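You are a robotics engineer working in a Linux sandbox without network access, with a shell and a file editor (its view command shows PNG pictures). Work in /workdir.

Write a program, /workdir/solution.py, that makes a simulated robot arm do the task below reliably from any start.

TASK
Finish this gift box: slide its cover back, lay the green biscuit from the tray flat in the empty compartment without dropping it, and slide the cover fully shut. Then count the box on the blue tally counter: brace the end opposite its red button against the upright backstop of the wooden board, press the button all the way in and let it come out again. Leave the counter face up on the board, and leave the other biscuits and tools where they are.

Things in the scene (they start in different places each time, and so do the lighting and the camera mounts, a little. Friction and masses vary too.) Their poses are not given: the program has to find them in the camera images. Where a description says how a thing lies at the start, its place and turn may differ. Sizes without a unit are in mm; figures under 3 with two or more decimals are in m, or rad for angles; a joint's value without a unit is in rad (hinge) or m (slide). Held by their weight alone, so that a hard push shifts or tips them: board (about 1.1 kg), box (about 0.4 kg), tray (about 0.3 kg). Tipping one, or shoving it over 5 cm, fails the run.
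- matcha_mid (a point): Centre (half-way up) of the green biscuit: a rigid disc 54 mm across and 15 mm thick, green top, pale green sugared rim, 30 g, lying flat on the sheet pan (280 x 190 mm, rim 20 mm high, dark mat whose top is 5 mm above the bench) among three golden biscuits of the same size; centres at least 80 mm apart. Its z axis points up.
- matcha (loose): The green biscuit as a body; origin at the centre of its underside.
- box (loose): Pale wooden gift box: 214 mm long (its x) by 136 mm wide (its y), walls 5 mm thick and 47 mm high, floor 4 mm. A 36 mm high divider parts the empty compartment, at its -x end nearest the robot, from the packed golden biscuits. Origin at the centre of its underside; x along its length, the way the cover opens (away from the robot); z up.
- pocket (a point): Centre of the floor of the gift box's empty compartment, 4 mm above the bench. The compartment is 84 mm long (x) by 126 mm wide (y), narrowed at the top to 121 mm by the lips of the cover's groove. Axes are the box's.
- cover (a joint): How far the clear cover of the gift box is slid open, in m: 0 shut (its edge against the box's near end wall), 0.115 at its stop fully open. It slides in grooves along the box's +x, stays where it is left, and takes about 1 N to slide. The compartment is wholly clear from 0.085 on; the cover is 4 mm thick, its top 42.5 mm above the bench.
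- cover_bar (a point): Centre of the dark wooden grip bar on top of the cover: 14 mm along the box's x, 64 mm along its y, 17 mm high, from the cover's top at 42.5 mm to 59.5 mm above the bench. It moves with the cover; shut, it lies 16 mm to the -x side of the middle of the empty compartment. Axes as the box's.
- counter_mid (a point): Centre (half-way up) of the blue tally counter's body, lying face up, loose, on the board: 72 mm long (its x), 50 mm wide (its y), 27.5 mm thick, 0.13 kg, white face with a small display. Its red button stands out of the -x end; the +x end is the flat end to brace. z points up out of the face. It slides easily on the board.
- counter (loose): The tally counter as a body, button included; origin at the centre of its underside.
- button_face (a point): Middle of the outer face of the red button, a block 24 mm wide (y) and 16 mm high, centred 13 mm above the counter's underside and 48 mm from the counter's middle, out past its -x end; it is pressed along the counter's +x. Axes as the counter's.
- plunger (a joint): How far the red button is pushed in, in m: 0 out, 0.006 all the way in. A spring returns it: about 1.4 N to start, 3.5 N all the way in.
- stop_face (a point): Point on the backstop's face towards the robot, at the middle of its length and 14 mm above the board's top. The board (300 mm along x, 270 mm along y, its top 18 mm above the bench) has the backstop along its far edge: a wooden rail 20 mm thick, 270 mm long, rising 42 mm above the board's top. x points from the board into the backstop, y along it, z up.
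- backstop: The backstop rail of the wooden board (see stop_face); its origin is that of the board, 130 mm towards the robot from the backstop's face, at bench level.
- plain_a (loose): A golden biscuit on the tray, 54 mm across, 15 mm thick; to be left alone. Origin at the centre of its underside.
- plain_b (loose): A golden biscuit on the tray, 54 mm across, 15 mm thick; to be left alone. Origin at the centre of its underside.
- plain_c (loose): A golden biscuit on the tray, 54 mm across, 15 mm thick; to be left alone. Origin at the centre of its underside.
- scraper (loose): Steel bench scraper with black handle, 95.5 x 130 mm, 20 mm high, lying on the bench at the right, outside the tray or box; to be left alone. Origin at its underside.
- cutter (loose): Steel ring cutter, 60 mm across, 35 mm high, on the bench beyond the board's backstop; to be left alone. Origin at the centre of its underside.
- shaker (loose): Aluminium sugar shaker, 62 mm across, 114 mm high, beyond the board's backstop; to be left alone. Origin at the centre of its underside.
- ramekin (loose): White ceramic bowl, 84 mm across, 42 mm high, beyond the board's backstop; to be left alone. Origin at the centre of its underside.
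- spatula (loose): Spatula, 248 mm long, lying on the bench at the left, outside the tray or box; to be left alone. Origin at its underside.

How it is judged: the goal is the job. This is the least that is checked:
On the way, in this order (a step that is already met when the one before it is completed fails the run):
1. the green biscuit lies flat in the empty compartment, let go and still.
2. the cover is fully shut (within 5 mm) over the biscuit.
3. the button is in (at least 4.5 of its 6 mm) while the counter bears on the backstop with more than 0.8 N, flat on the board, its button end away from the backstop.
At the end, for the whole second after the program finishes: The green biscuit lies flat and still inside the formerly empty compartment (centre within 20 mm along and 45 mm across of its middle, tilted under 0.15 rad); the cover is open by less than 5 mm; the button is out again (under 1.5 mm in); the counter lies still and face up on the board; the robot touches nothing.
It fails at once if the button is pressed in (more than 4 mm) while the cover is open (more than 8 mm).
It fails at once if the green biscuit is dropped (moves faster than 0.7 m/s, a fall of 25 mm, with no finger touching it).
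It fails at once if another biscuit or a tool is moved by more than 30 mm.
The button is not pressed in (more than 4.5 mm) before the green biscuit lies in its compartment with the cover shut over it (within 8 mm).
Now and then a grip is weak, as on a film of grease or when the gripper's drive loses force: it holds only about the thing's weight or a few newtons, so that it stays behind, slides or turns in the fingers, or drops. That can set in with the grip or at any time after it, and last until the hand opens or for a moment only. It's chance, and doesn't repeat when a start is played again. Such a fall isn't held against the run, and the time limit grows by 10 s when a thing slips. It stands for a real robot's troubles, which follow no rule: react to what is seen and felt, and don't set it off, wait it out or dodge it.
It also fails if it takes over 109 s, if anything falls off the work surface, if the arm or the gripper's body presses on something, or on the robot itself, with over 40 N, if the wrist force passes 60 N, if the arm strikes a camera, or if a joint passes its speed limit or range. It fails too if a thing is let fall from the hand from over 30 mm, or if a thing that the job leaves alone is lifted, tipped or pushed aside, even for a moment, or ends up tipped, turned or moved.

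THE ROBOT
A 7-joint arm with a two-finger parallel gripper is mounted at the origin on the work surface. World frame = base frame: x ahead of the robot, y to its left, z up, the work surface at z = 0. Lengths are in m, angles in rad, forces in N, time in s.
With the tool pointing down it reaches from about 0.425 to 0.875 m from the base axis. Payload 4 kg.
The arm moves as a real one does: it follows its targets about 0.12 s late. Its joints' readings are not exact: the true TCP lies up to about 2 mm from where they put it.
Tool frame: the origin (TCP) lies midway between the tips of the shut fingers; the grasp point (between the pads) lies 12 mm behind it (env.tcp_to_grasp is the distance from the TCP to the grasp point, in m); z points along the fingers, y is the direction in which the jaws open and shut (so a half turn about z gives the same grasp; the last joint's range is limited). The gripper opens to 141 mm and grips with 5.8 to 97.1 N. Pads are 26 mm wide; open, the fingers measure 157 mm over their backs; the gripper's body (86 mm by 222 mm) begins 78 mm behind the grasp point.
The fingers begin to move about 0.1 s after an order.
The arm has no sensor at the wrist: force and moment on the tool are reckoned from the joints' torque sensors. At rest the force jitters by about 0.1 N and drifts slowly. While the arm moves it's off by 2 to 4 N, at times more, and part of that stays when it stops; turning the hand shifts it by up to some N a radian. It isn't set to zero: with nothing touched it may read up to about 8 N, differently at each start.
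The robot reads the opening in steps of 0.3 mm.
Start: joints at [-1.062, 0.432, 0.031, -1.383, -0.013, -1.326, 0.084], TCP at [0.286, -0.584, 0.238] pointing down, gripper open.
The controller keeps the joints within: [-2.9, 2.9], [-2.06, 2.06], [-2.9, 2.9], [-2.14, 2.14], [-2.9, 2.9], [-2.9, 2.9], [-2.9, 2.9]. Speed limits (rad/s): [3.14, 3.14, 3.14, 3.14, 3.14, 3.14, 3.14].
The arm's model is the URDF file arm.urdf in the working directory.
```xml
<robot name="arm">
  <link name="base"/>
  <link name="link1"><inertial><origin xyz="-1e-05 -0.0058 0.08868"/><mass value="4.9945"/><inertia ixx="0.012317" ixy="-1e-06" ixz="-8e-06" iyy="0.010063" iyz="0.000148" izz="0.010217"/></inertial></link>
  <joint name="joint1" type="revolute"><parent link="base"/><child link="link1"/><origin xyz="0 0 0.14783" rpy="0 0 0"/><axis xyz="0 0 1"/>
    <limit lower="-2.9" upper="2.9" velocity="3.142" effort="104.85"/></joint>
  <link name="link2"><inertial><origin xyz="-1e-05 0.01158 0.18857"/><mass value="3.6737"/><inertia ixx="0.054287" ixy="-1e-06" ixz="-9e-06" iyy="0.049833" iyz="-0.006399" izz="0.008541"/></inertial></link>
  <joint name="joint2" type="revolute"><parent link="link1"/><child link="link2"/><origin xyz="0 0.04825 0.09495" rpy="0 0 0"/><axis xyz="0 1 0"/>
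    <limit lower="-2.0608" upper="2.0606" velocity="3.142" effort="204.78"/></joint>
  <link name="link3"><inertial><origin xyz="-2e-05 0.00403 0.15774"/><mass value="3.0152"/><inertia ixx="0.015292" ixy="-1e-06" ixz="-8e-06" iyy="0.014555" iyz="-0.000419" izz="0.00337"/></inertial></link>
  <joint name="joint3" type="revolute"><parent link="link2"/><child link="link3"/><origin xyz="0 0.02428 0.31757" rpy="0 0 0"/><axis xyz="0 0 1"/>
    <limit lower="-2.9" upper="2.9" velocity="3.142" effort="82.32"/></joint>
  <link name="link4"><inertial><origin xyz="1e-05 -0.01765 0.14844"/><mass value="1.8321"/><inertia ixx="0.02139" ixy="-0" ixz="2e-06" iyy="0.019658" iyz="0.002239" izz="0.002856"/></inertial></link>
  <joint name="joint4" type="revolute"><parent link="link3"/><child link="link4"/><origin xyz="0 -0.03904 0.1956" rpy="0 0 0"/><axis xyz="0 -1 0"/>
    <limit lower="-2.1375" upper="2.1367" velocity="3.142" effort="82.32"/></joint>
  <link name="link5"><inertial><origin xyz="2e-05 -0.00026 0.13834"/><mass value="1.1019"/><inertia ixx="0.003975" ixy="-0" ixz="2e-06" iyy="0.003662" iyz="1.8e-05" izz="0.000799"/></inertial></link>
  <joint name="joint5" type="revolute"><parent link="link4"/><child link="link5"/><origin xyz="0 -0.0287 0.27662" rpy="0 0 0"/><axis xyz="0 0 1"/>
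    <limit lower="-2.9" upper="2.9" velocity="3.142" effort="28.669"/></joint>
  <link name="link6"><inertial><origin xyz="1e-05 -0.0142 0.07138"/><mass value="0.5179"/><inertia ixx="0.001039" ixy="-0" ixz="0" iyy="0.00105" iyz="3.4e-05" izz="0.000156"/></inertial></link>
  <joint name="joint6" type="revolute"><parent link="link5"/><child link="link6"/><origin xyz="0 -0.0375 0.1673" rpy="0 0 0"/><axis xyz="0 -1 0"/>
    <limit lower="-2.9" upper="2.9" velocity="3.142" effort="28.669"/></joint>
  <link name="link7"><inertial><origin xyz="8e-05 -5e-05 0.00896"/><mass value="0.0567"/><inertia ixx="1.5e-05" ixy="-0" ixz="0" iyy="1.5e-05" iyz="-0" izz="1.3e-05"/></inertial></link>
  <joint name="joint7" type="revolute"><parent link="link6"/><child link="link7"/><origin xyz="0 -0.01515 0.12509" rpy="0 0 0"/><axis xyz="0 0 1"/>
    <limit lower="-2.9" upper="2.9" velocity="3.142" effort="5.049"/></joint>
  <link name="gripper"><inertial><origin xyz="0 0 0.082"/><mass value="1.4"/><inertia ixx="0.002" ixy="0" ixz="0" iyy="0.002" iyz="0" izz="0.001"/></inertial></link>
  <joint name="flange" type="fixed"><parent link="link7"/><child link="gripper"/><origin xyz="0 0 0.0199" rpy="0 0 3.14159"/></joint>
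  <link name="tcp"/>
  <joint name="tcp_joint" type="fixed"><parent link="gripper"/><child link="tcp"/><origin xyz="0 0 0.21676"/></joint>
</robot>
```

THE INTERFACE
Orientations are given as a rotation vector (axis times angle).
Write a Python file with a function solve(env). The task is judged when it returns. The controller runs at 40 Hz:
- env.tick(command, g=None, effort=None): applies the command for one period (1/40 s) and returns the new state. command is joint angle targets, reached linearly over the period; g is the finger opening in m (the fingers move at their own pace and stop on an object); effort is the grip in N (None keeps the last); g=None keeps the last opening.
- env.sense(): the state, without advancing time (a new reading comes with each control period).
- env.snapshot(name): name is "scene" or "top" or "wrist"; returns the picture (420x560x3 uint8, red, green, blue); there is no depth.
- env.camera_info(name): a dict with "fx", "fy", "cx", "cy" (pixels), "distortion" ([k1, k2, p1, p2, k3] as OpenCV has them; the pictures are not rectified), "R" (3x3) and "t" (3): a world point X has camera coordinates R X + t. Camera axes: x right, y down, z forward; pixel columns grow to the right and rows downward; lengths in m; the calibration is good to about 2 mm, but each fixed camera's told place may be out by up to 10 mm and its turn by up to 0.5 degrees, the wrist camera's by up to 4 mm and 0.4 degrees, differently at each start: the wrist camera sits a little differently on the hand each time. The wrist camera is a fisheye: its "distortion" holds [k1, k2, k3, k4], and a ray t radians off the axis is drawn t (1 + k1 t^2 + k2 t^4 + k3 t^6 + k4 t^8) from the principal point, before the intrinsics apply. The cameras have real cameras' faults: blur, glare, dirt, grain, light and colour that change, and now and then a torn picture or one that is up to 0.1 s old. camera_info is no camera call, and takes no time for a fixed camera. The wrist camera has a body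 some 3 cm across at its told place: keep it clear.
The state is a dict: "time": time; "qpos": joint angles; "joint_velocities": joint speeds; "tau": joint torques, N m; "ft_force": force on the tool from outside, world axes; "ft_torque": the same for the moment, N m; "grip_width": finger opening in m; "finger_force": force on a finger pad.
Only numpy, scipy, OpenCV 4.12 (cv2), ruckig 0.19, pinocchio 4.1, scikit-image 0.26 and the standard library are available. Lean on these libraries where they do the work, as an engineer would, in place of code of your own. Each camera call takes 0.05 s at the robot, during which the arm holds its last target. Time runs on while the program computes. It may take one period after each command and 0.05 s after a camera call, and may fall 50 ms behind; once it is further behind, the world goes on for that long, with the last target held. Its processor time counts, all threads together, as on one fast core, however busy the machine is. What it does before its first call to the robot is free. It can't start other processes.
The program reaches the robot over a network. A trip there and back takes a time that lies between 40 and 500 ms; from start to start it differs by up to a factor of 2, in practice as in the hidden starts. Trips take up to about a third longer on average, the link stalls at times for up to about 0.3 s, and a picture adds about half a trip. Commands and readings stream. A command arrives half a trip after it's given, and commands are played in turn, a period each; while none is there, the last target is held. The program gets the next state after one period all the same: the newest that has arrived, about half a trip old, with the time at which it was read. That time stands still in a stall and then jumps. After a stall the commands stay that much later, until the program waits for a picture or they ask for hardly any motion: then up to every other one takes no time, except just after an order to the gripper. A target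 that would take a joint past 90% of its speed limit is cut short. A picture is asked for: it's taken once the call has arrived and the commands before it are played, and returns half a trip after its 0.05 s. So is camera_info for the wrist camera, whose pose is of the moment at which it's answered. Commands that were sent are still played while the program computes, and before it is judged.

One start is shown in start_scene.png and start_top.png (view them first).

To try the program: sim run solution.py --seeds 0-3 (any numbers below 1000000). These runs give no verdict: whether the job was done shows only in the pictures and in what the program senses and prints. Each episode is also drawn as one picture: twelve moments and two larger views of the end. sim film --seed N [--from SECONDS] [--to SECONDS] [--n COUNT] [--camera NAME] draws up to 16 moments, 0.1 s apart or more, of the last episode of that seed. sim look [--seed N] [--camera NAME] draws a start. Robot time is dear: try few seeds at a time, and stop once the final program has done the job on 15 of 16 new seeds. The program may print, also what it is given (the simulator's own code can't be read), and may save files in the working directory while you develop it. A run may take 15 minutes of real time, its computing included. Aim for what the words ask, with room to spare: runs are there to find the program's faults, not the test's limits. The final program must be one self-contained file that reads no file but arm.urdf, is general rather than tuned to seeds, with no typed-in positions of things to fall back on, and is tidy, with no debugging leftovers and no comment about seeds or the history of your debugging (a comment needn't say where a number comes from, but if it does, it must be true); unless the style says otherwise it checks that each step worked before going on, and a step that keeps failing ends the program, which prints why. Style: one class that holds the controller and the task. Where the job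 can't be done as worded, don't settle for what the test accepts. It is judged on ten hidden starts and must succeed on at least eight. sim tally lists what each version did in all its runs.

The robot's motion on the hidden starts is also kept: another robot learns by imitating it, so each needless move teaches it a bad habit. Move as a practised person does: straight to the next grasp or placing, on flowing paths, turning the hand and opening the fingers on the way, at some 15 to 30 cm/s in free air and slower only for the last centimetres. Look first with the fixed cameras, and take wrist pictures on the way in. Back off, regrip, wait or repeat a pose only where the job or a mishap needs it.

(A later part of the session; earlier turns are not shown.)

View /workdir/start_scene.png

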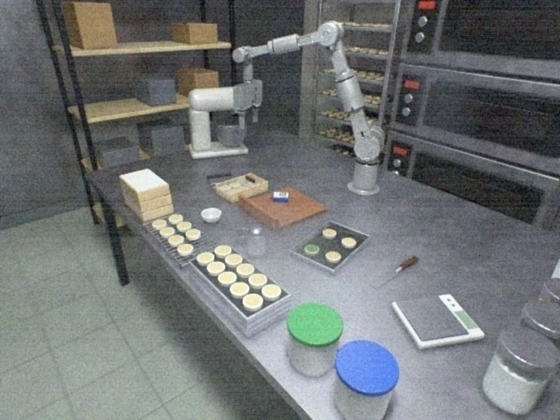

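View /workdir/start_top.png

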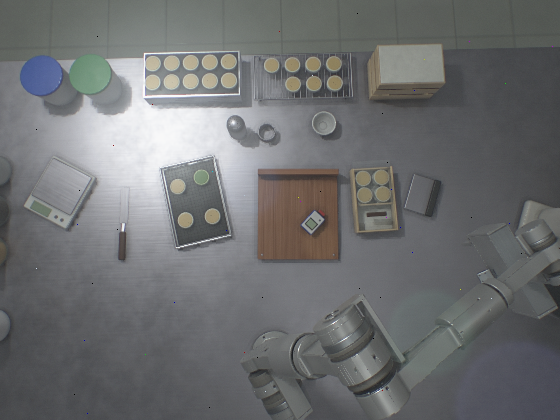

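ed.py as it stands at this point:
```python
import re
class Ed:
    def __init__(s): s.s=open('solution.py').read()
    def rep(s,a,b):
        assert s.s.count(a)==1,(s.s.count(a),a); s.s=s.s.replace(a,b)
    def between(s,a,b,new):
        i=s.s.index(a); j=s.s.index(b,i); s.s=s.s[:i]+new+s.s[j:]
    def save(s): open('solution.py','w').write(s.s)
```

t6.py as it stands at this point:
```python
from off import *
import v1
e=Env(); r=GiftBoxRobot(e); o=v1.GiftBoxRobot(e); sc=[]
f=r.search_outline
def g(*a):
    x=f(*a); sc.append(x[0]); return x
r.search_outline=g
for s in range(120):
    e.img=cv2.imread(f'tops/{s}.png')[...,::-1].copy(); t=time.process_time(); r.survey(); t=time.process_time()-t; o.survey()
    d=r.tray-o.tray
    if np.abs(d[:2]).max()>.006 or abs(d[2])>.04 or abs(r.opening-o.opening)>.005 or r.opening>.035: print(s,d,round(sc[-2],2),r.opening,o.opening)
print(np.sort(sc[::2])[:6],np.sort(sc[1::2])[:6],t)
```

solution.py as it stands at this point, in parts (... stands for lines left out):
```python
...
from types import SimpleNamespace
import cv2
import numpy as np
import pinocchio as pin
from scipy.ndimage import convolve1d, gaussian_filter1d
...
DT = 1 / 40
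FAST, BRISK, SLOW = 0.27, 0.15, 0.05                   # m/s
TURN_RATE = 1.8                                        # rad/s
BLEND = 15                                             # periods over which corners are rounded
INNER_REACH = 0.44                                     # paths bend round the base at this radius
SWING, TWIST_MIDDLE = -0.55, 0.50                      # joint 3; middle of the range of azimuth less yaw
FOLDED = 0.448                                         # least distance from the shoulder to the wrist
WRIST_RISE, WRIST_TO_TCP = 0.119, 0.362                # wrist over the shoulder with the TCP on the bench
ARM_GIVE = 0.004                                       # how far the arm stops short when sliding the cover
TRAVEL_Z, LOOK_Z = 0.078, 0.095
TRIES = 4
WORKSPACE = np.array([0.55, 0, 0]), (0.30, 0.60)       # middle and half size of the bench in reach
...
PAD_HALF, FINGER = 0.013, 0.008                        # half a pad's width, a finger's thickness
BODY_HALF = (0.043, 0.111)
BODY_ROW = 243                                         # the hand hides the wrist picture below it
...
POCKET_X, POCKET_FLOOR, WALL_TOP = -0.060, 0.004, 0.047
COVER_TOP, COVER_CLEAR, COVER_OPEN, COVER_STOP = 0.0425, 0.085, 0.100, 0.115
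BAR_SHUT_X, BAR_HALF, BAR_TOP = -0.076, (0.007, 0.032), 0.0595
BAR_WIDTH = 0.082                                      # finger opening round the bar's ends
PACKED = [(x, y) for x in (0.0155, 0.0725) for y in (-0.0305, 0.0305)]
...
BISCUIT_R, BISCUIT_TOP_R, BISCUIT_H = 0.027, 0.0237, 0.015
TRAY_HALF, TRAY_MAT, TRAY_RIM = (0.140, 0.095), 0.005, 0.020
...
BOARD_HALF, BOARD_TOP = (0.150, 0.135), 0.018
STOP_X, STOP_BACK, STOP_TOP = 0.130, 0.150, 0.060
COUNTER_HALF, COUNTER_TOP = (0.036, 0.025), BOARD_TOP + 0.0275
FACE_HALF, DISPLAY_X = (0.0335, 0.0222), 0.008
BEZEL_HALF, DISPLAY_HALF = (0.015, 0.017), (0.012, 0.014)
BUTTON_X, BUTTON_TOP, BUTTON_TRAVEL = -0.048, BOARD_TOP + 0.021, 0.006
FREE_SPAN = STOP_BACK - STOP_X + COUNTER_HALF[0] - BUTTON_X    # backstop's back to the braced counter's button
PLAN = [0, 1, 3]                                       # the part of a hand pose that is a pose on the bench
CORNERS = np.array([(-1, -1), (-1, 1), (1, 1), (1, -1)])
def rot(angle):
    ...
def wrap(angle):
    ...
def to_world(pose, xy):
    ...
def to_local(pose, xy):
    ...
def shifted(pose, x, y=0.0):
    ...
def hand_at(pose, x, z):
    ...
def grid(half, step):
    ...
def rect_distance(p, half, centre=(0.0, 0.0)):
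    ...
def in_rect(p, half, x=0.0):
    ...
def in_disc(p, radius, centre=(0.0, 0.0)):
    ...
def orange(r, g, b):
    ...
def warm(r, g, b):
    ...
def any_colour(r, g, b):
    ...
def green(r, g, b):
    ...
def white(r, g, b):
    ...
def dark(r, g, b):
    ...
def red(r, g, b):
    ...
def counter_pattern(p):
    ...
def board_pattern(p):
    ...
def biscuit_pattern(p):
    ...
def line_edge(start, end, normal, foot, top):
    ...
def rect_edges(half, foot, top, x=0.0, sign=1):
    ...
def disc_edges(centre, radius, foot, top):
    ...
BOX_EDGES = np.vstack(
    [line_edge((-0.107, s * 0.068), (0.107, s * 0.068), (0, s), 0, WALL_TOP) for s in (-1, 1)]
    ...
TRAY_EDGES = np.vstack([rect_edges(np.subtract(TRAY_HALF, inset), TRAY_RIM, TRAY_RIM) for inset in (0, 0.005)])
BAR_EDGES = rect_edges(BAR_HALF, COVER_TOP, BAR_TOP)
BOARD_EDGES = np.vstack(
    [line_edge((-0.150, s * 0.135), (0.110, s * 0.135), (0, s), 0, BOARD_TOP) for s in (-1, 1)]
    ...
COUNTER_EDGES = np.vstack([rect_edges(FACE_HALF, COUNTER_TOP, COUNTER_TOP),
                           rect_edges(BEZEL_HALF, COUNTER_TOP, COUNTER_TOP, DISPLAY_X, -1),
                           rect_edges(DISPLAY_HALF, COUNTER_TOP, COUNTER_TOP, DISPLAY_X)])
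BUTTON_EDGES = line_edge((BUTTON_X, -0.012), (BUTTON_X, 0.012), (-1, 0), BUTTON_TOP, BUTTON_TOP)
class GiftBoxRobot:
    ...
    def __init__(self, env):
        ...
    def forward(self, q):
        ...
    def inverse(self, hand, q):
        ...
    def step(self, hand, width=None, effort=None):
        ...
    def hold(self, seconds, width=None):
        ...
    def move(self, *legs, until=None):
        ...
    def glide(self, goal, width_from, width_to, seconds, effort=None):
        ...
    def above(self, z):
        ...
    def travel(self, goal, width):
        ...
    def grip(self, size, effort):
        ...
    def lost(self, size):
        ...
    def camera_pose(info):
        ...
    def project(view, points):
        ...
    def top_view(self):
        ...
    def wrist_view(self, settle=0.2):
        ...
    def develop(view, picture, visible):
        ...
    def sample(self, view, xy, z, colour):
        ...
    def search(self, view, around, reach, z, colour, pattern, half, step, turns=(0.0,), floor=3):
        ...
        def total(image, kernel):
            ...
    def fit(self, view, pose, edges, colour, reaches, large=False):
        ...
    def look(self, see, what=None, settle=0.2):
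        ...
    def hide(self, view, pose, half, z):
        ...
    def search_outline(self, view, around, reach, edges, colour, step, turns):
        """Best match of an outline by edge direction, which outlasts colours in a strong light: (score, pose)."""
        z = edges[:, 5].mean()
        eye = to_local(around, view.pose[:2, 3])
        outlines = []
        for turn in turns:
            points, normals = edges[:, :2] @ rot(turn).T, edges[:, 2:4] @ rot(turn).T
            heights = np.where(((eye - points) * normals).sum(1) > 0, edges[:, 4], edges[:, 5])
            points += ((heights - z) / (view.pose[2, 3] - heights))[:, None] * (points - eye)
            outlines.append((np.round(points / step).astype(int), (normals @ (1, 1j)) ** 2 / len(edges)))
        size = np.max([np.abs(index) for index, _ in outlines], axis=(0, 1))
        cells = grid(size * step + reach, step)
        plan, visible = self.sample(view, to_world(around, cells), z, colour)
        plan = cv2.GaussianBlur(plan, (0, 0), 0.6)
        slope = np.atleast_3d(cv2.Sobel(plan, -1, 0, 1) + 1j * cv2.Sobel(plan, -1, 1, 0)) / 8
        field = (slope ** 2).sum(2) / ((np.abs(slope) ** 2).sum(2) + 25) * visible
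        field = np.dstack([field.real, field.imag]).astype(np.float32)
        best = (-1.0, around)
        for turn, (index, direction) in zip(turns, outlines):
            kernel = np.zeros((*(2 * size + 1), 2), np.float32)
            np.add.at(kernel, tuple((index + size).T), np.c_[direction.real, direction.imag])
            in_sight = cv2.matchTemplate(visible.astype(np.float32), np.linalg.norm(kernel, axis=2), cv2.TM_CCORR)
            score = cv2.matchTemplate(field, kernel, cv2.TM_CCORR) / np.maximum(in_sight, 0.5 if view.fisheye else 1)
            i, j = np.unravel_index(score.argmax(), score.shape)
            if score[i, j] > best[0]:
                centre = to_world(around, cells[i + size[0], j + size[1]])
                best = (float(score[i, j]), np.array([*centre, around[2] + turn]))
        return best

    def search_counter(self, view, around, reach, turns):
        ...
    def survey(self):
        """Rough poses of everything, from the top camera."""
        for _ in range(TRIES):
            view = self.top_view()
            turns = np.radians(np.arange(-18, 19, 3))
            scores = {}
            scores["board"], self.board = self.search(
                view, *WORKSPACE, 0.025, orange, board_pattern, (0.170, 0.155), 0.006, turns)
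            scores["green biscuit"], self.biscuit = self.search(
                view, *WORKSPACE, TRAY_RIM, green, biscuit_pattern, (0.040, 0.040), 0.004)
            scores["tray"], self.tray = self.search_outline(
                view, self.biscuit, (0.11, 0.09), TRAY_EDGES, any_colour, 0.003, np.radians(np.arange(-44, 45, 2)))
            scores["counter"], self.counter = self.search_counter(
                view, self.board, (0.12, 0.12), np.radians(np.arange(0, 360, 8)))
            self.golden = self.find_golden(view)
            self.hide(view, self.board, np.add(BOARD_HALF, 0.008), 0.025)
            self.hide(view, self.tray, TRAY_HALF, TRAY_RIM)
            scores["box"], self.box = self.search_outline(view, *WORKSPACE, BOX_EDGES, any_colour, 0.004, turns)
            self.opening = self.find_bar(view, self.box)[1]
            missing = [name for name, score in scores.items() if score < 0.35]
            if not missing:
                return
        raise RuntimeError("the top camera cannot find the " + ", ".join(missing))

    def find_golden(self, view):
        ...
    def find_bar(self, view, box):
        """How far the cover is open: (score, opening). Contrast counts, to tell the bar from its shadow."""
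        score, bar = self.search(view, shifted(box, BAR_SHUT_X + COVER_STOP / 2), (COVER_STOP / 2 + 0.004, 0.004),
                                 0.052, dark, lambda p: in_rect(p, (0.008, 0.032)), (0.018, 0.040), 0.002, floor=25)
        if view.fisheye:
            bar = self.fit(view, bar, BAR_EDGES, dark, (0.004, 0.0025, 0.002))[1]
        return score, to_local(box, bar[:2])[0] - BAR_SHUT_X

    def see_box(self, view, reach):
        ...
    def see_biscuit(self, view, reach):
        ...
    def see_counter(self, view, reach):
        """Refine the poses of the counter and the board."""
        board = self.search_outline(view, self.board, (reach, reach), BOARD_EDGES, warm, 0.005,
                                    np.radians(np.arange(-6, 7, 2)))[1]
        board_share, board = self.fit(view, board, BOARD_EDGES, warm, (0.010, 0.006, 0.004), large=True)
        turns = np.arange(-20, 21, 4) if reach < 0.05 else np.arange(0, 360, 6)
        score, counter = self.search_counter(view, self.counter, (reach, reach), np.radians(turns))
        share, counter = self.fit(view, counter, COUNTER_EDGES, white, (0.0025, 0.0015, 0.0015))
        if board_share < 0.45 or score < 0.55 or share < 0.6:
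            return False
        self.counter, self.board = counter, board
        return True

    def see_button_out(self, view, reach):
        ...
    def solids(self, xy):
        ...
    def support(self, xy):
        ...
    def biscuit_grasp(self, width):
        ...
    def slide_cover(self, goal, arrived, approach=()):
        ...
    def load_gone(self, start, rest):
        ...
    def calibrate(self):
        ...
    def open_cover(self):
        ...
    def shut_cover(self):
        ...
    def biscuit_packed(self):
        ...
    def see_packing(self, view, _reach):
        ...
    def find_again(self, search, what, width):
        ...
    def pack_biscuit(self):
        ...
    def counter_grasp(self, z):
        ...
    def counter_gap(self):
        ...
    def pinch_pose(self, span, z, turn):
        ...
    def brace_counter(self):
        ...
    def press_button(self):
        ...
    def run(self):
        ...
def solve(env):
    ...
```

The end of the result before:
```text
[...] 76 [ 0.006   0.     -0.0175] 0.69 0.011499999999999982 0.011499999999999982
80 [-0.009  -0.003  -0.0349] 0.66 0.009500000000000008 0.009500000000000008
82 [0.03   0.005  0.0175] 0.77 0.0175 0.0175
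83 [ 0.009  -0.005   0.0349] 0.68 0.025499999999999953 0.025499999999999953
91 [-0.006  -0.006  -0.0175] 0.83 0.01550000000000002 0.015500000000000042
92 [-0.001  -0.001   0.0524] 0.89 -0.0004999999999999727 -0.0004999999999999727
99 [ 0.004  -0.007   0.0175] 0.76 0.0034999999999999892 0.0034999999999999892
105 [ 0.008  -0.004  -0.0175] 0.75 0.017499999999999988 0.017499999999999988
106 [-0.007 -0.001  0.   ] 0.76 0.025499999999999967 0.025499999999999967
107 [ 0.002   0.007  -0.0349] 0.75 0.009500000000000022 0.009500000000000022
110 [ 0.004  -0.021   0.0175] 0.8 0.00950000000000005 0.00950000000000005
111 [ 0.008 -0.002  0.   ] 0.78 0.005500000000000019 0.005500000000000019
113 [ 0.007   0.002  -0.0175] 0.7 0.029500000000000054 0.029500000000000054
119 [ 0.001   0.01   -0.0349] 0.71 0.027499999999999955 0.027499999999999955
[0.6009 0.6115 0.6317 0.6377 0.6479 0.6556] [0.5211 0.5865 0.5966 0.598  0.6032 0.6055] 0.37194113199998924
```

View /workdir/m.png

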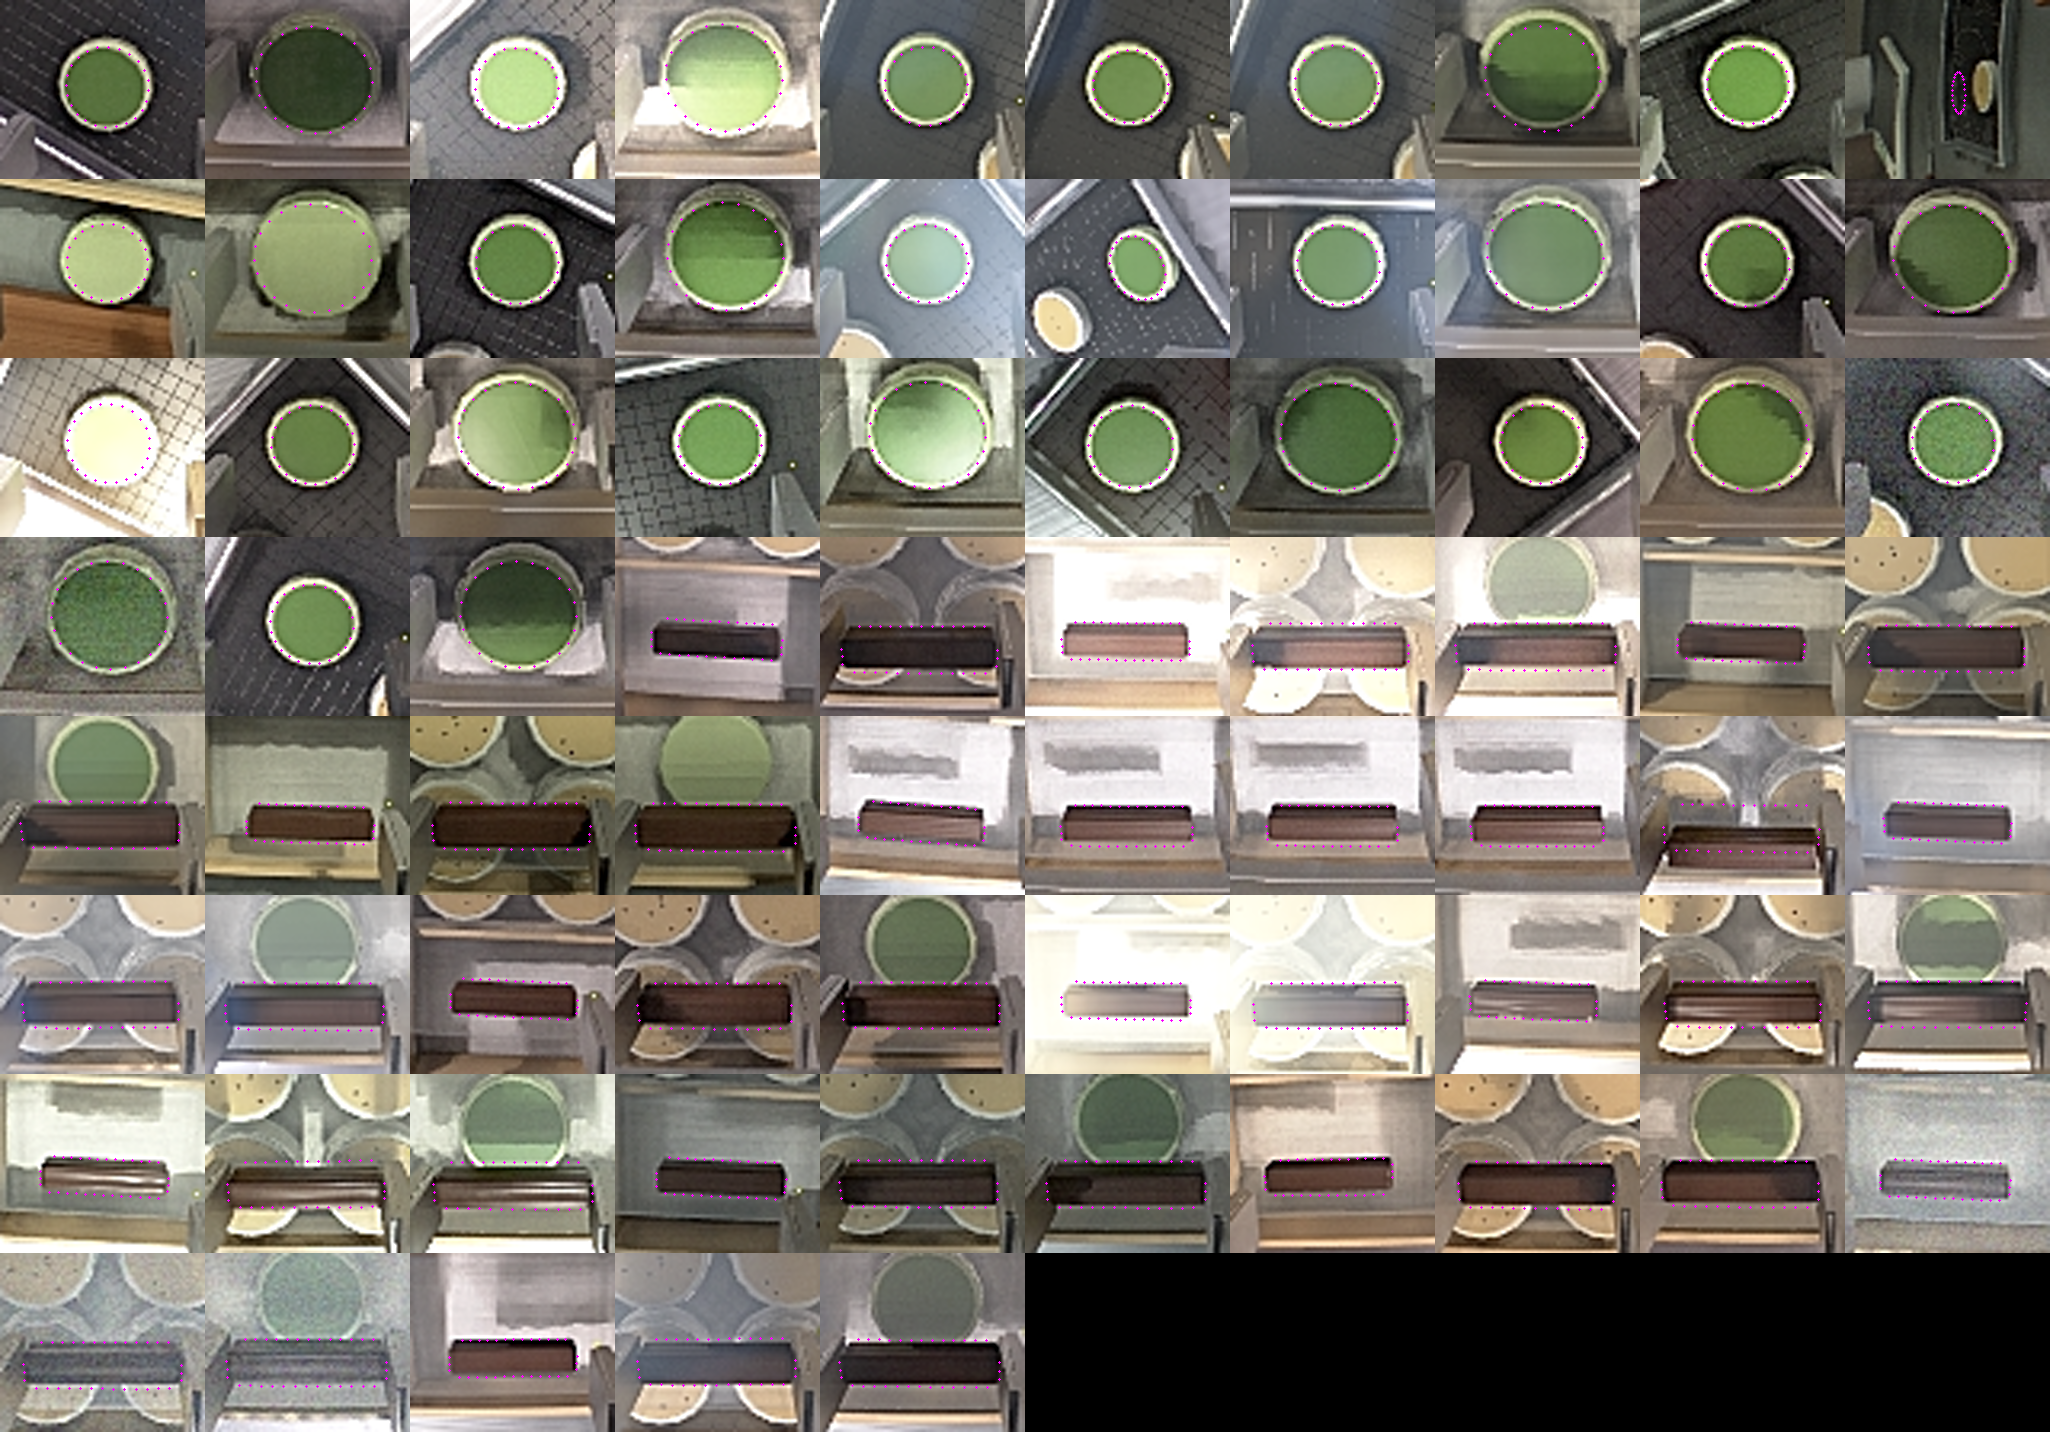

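```bash
cd /workdir; python - <<'E'
from ed import Ed
e=Ed()
e.rep("""            bar = self.fit(view, bar, BAR_EDGES, dark, (0.004, 0.0025, 0.002))[1]
""","""            bar = self.search_outline(view, bar, (0.010, 0.002), BAR_EDGES, any_colour, 0.001, (0.0,))[1]
            bar = self.fit(view, bar, BAR_EDGES, dark, (0.002, 0.0015))[1]
""")
e.rep("""        field = (slope ** 2).sum(2) / ((np.abs(slope) ** 2).sum(2) + 25) * visible
""","""        energy = (np.abs(slope) ** 2).sum(2)
        field = (slope ** 2).sum(2) / (energy + np.clip(np.median(energy), 1.5, 25)) * visible
""")
e.rep("plan = cv2.GaussianBlur(plan, (0, 0), 0.6)\n        slope","plan = cv2.GaussianBlur(plan, (0, 0), max(0.6, 0.001 / step))\n        slope")
e.rep("(0.11, 0.09), TRAY","(0.12, 0.11), TRAY")
e.rep("score < 0.55 or share < 0.6","score < 0.42 or share < 0.55")
e.save()
E
python stress.py | grep -v -e '1569 pack_ False'
cat >> t6.py <<'E'
ims=[]
for s in(53,82,110,74,20,55,11,47,26,119,'1100','3767'):
    e.img=cv2.imread(f'tops/{s}.png')[...,::-1].copy() if type(s)==int else pickle.load(open(f'data/r_{s}.pkl','rb'))['shots'][0]['img']
    r.survey(); v=r.top_view(); c=r.project(v,np.array([[*r.tray[:2],.02]]))[0].astype(int)-60
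    im=cv2.resize(e.img[c[1]:c[1]+120,c[0]:c[0]+120],None,fx=4,fy=4,interpolation=cv2.INTER_CUBIC)
    draw(im,r,v,r.tray,rect_edges(TRAY_HALF,.02,.02)[::2],4,c,(255,0,255))
    for p in [shifted(r.tray,*g) for g in r.golden]+[r.biscuit]: draw(im,r,v,p,disc_edges((0,0),.027,.02,.02),4,c,(0,255,255))
    ims.append(im)
cv2.imwrite('m0.png',np.vstack([np.hstack(ims[i:i+4]) for i in(0,4,8)])[...,::-1])
E
python t6.py | tail -1
```

View /workdir/m0.png

View /workdir/m.png

```text
0571 open_ False box x240 True 4.4 [0.76, 0.79, 0.69, 0.95, 0.81]
0571 open_ True box x240 True 3.8 [0.7, 0.73, 0.34, 0.77, 1.0]
0571 pack_ True biscuit dark False 1.0 [0.33, 0.42]
0571 pack_ True box x240 True 5.0 [0.7, 0.84, 0.54, 0.71, 0.91]
0571 pack_ True box x300 True 5.0 [0.62, 0.75, 0.49, 0.73, 0.97]
0976 open_ True box x240 True 3.4 [0.56, 0.72, 0.37, 0.97, 1.0]
0976 open_ True box dark False 93.0 [0.27, 0.78, 0.33, 0.82, 0.74]
0976 pack_ True biscuit dark False 1.0 [0.54, 0.55]
0976 brace False counter x300 True 4.0 [0.8, 0.72, 0.58, 0.65]
0976 press False button_out x300 True 4.0 [0.77, 0.73, 0.64, 0.71, 1.0]
1169 open_ True box x300 True 7.9 [0.48, 0.72, 0.33, 0.97, 1.0]
1169 pack_ False biscuit dark True 3.0 [0.69, 0.83]
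1169 pack_ True biscuit dark False 5.0 [0.58, 0.57]
1169 brace False counter x300 True 3.6 [0.8, 0.76, 0.6, 0.95]
1169 press False button_out x300 True 3.2 [0.81, 0.81, 0.63, 0.98, 1.0]
1569 open_ False box x240 True 4.0 [0.72, 0.57, 0.49, 0.79, 0.79]
1569 open_ False box x300 True 7.3 [0.66, 0.75, 0.46, 0.98, 0.68]
1569 pack_ True biscuit x300 False 1.0 [0.05, 0.54]
1569 pack_ True biscuit haze False 1.0 [0.53, 0.58]
1569 pack_ True biscuit dark False 1.0 [0.4, 0.5]
1569 shut_ True box x240 True 4.6 [0.71, 0.79, 0.52, 0.96, 0.91]
1569 shut_ True box x300 True 4.8 [0.63, 0.79, 0.45, 0.98, 1.0]
2543 open_ False box x300 False 7.3 [0.31, 0.38, 0.38, 0.82, 0.88]
2543 open_ True box x300 False 84.2 [0.3, 0.43, 0.35, 0.97, 1.0]
2543 pack_ False biscuit x300 False 12.0 [0.03, 0.52]
2543 pack_ True box x300 False 2.1 [0.35, 0.53, 0.39, 0.94, 1.0]
2543 shut_ True box x300 True 7.5 [0.41, 0.54, 0.22, 0.99, 1.0]
2543 brace False counter x300 False 14.5 [0.53, 0.53, 0.2, 0.32]
2543 brace False counter x300 True 4.0 [0.49, 0.53, 0.45, 0.99]
2543 press False button_out x300 True 3.9 [0.52, 0.54, 0.42, 0.99, 0.4]
2654 open_ False box x240 True 4.3 [0.74, 0.74, 0.6, 0.98, 0.52]
2654 open_ True box x300 True 6.7 [0.49, 0.73, 0.44, 0.96, 0.88]
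2654 pack_ False biscuit x240 True 3.0 [0.95, 0.9]
2654 pack_ False biscuit x300 True 3.0 [0.95, 0.89]
2654 pack_ True box x300 True 4.5 [0.54, 0.59, 0.38, 0.96, 1.0]
2654 shut_ True box x300 True 3.0 [0.61, 0.69, 0.48, 0.98, 1.0]
3767 open_ False box dark False 5.2 [0.19, 0.73, 0.32, 0.71, 0.56]
3767 open_ True box dark False 77.2 [0.2, 0.68, 0.29, 0.76, 0.61]
3767 pack_ False biscuit dark False 6.0 [0.15, 0.53]
4036 open_ False box x240 True 3.9 [0.73, 0.65, 0.24, 0.61, 0.94]
4036 open_ False box x300 True 3.1 [0.57, 0.56, 0.16, 0.76, 0.84]
4036 open_ False box dark True 4.0 [0.64, 0.8, 0.36, 0.69, 1.0]
6250 open_ False box x240 True 3.5 [0.69, 0.72, 0.37, 0.68, 0.75]
6250 open_ True box x300 False 85.6 [0.33, 0.56, 0.38, 0.68, 0.23]
6250 pack_ True biscuit x300 False 2.2 [0.33, 0.56]
6250 shut_ True box x300 True 7.2 [0.55, 0.62, 0.5, 0.71, 0.67]
6250 shut_ True box haze True 4.3 [0.8, 0.8, 0.21, 0.58, 0.5]
6800 open_ True box x300 True 6.5 [0.42, 0.71, 0.47, 0.98, 1.0]
6800 pack_ False biscuit x240 True 3.0 [0.13, 0.73]
6800 pack_ False biscuit x300 True 3.0 [0.18, 0.68]
6800 brace False counter x300 True 6.9 [0.79, 0.87, 0.52, 1.0]
9195 open_ False box x300 False 6.6 [0.25, 0.39, 0.15, 0.65, 0.59]
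9195 open_ True box x300 False 90.9 [0.22, 0.36, 0.25, 0.94, 1.0]
9195 open_ True box dark False 90.9 [0.32, 0.7, 0.26, 0.66, 0.83]
9195 pack_ True box x300 False 1.0 [0.37, 0.65, 0.3, 0.9, 0.91]
9656 open_ True box x240 True 4.2 [0.51, 0.77, 0.29, 0.97, 1.0]
9656 open_ True box x300 False 101.0 [0.39, 0.53, 0.22, 0.97, 0.95]
9656 shut_ True box x300 True 3.3 [0.57, 0.59, 0.53, 0.99, 1.0]
('box', 'raw') 55 fail 0 maxerr 0.0
('box', 'x240') 55 fail 0 maxerr 5.0
('box', 'x300') 55 fail 8 maxerr 7.9
('box', 'haze') 55 fail 0 maxerr 4.3
('box', 'dark') 55 fail 4 maxerr 4.0
('biscuit', 'raw') 33 fail 1 maxerr 0.0
('biscuit', 'x240') 33 fail 1 maxerr 3.0
('biscuit', 'x300') 33 fail 4 maxerr 3.0
('biscuit', 'haze') 33 fail 2 maxerr 2.0
('biscuit', 'dark') 33 fail 6 maxerr 3.0
('counter', 'raw') 28 fail 0 maxerr 0.0
('counter', 'x240') 28 fail 0 maxerr 2.5
('counter', 'x300') 28 fail 1 maxerr 6.9
('counter', 'haze') 28 fail 0 maxerr 1.5
('counter', 'dark') 28 fail 0 maxerr 1.9
('button_out', 'raw') 11 fail 0 maxerr 0.0
('button_out', 'x240') 11 fail 0 maxerr 2.5
('button_out', 'x300') 11 fail 0 maxerr 4.0
('button_out', 'haze') 11 fail 0 maxerr 1.4
('button_out', 'dark') 11 fail 0 maxerr 1.3
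[0.6297 0.7096 0.7326 0.7435 0.7463 0.7633] [0.6754 0.6835 0.6898 0.6946 0.7034 0.707 ] 0.3575338269999975
```

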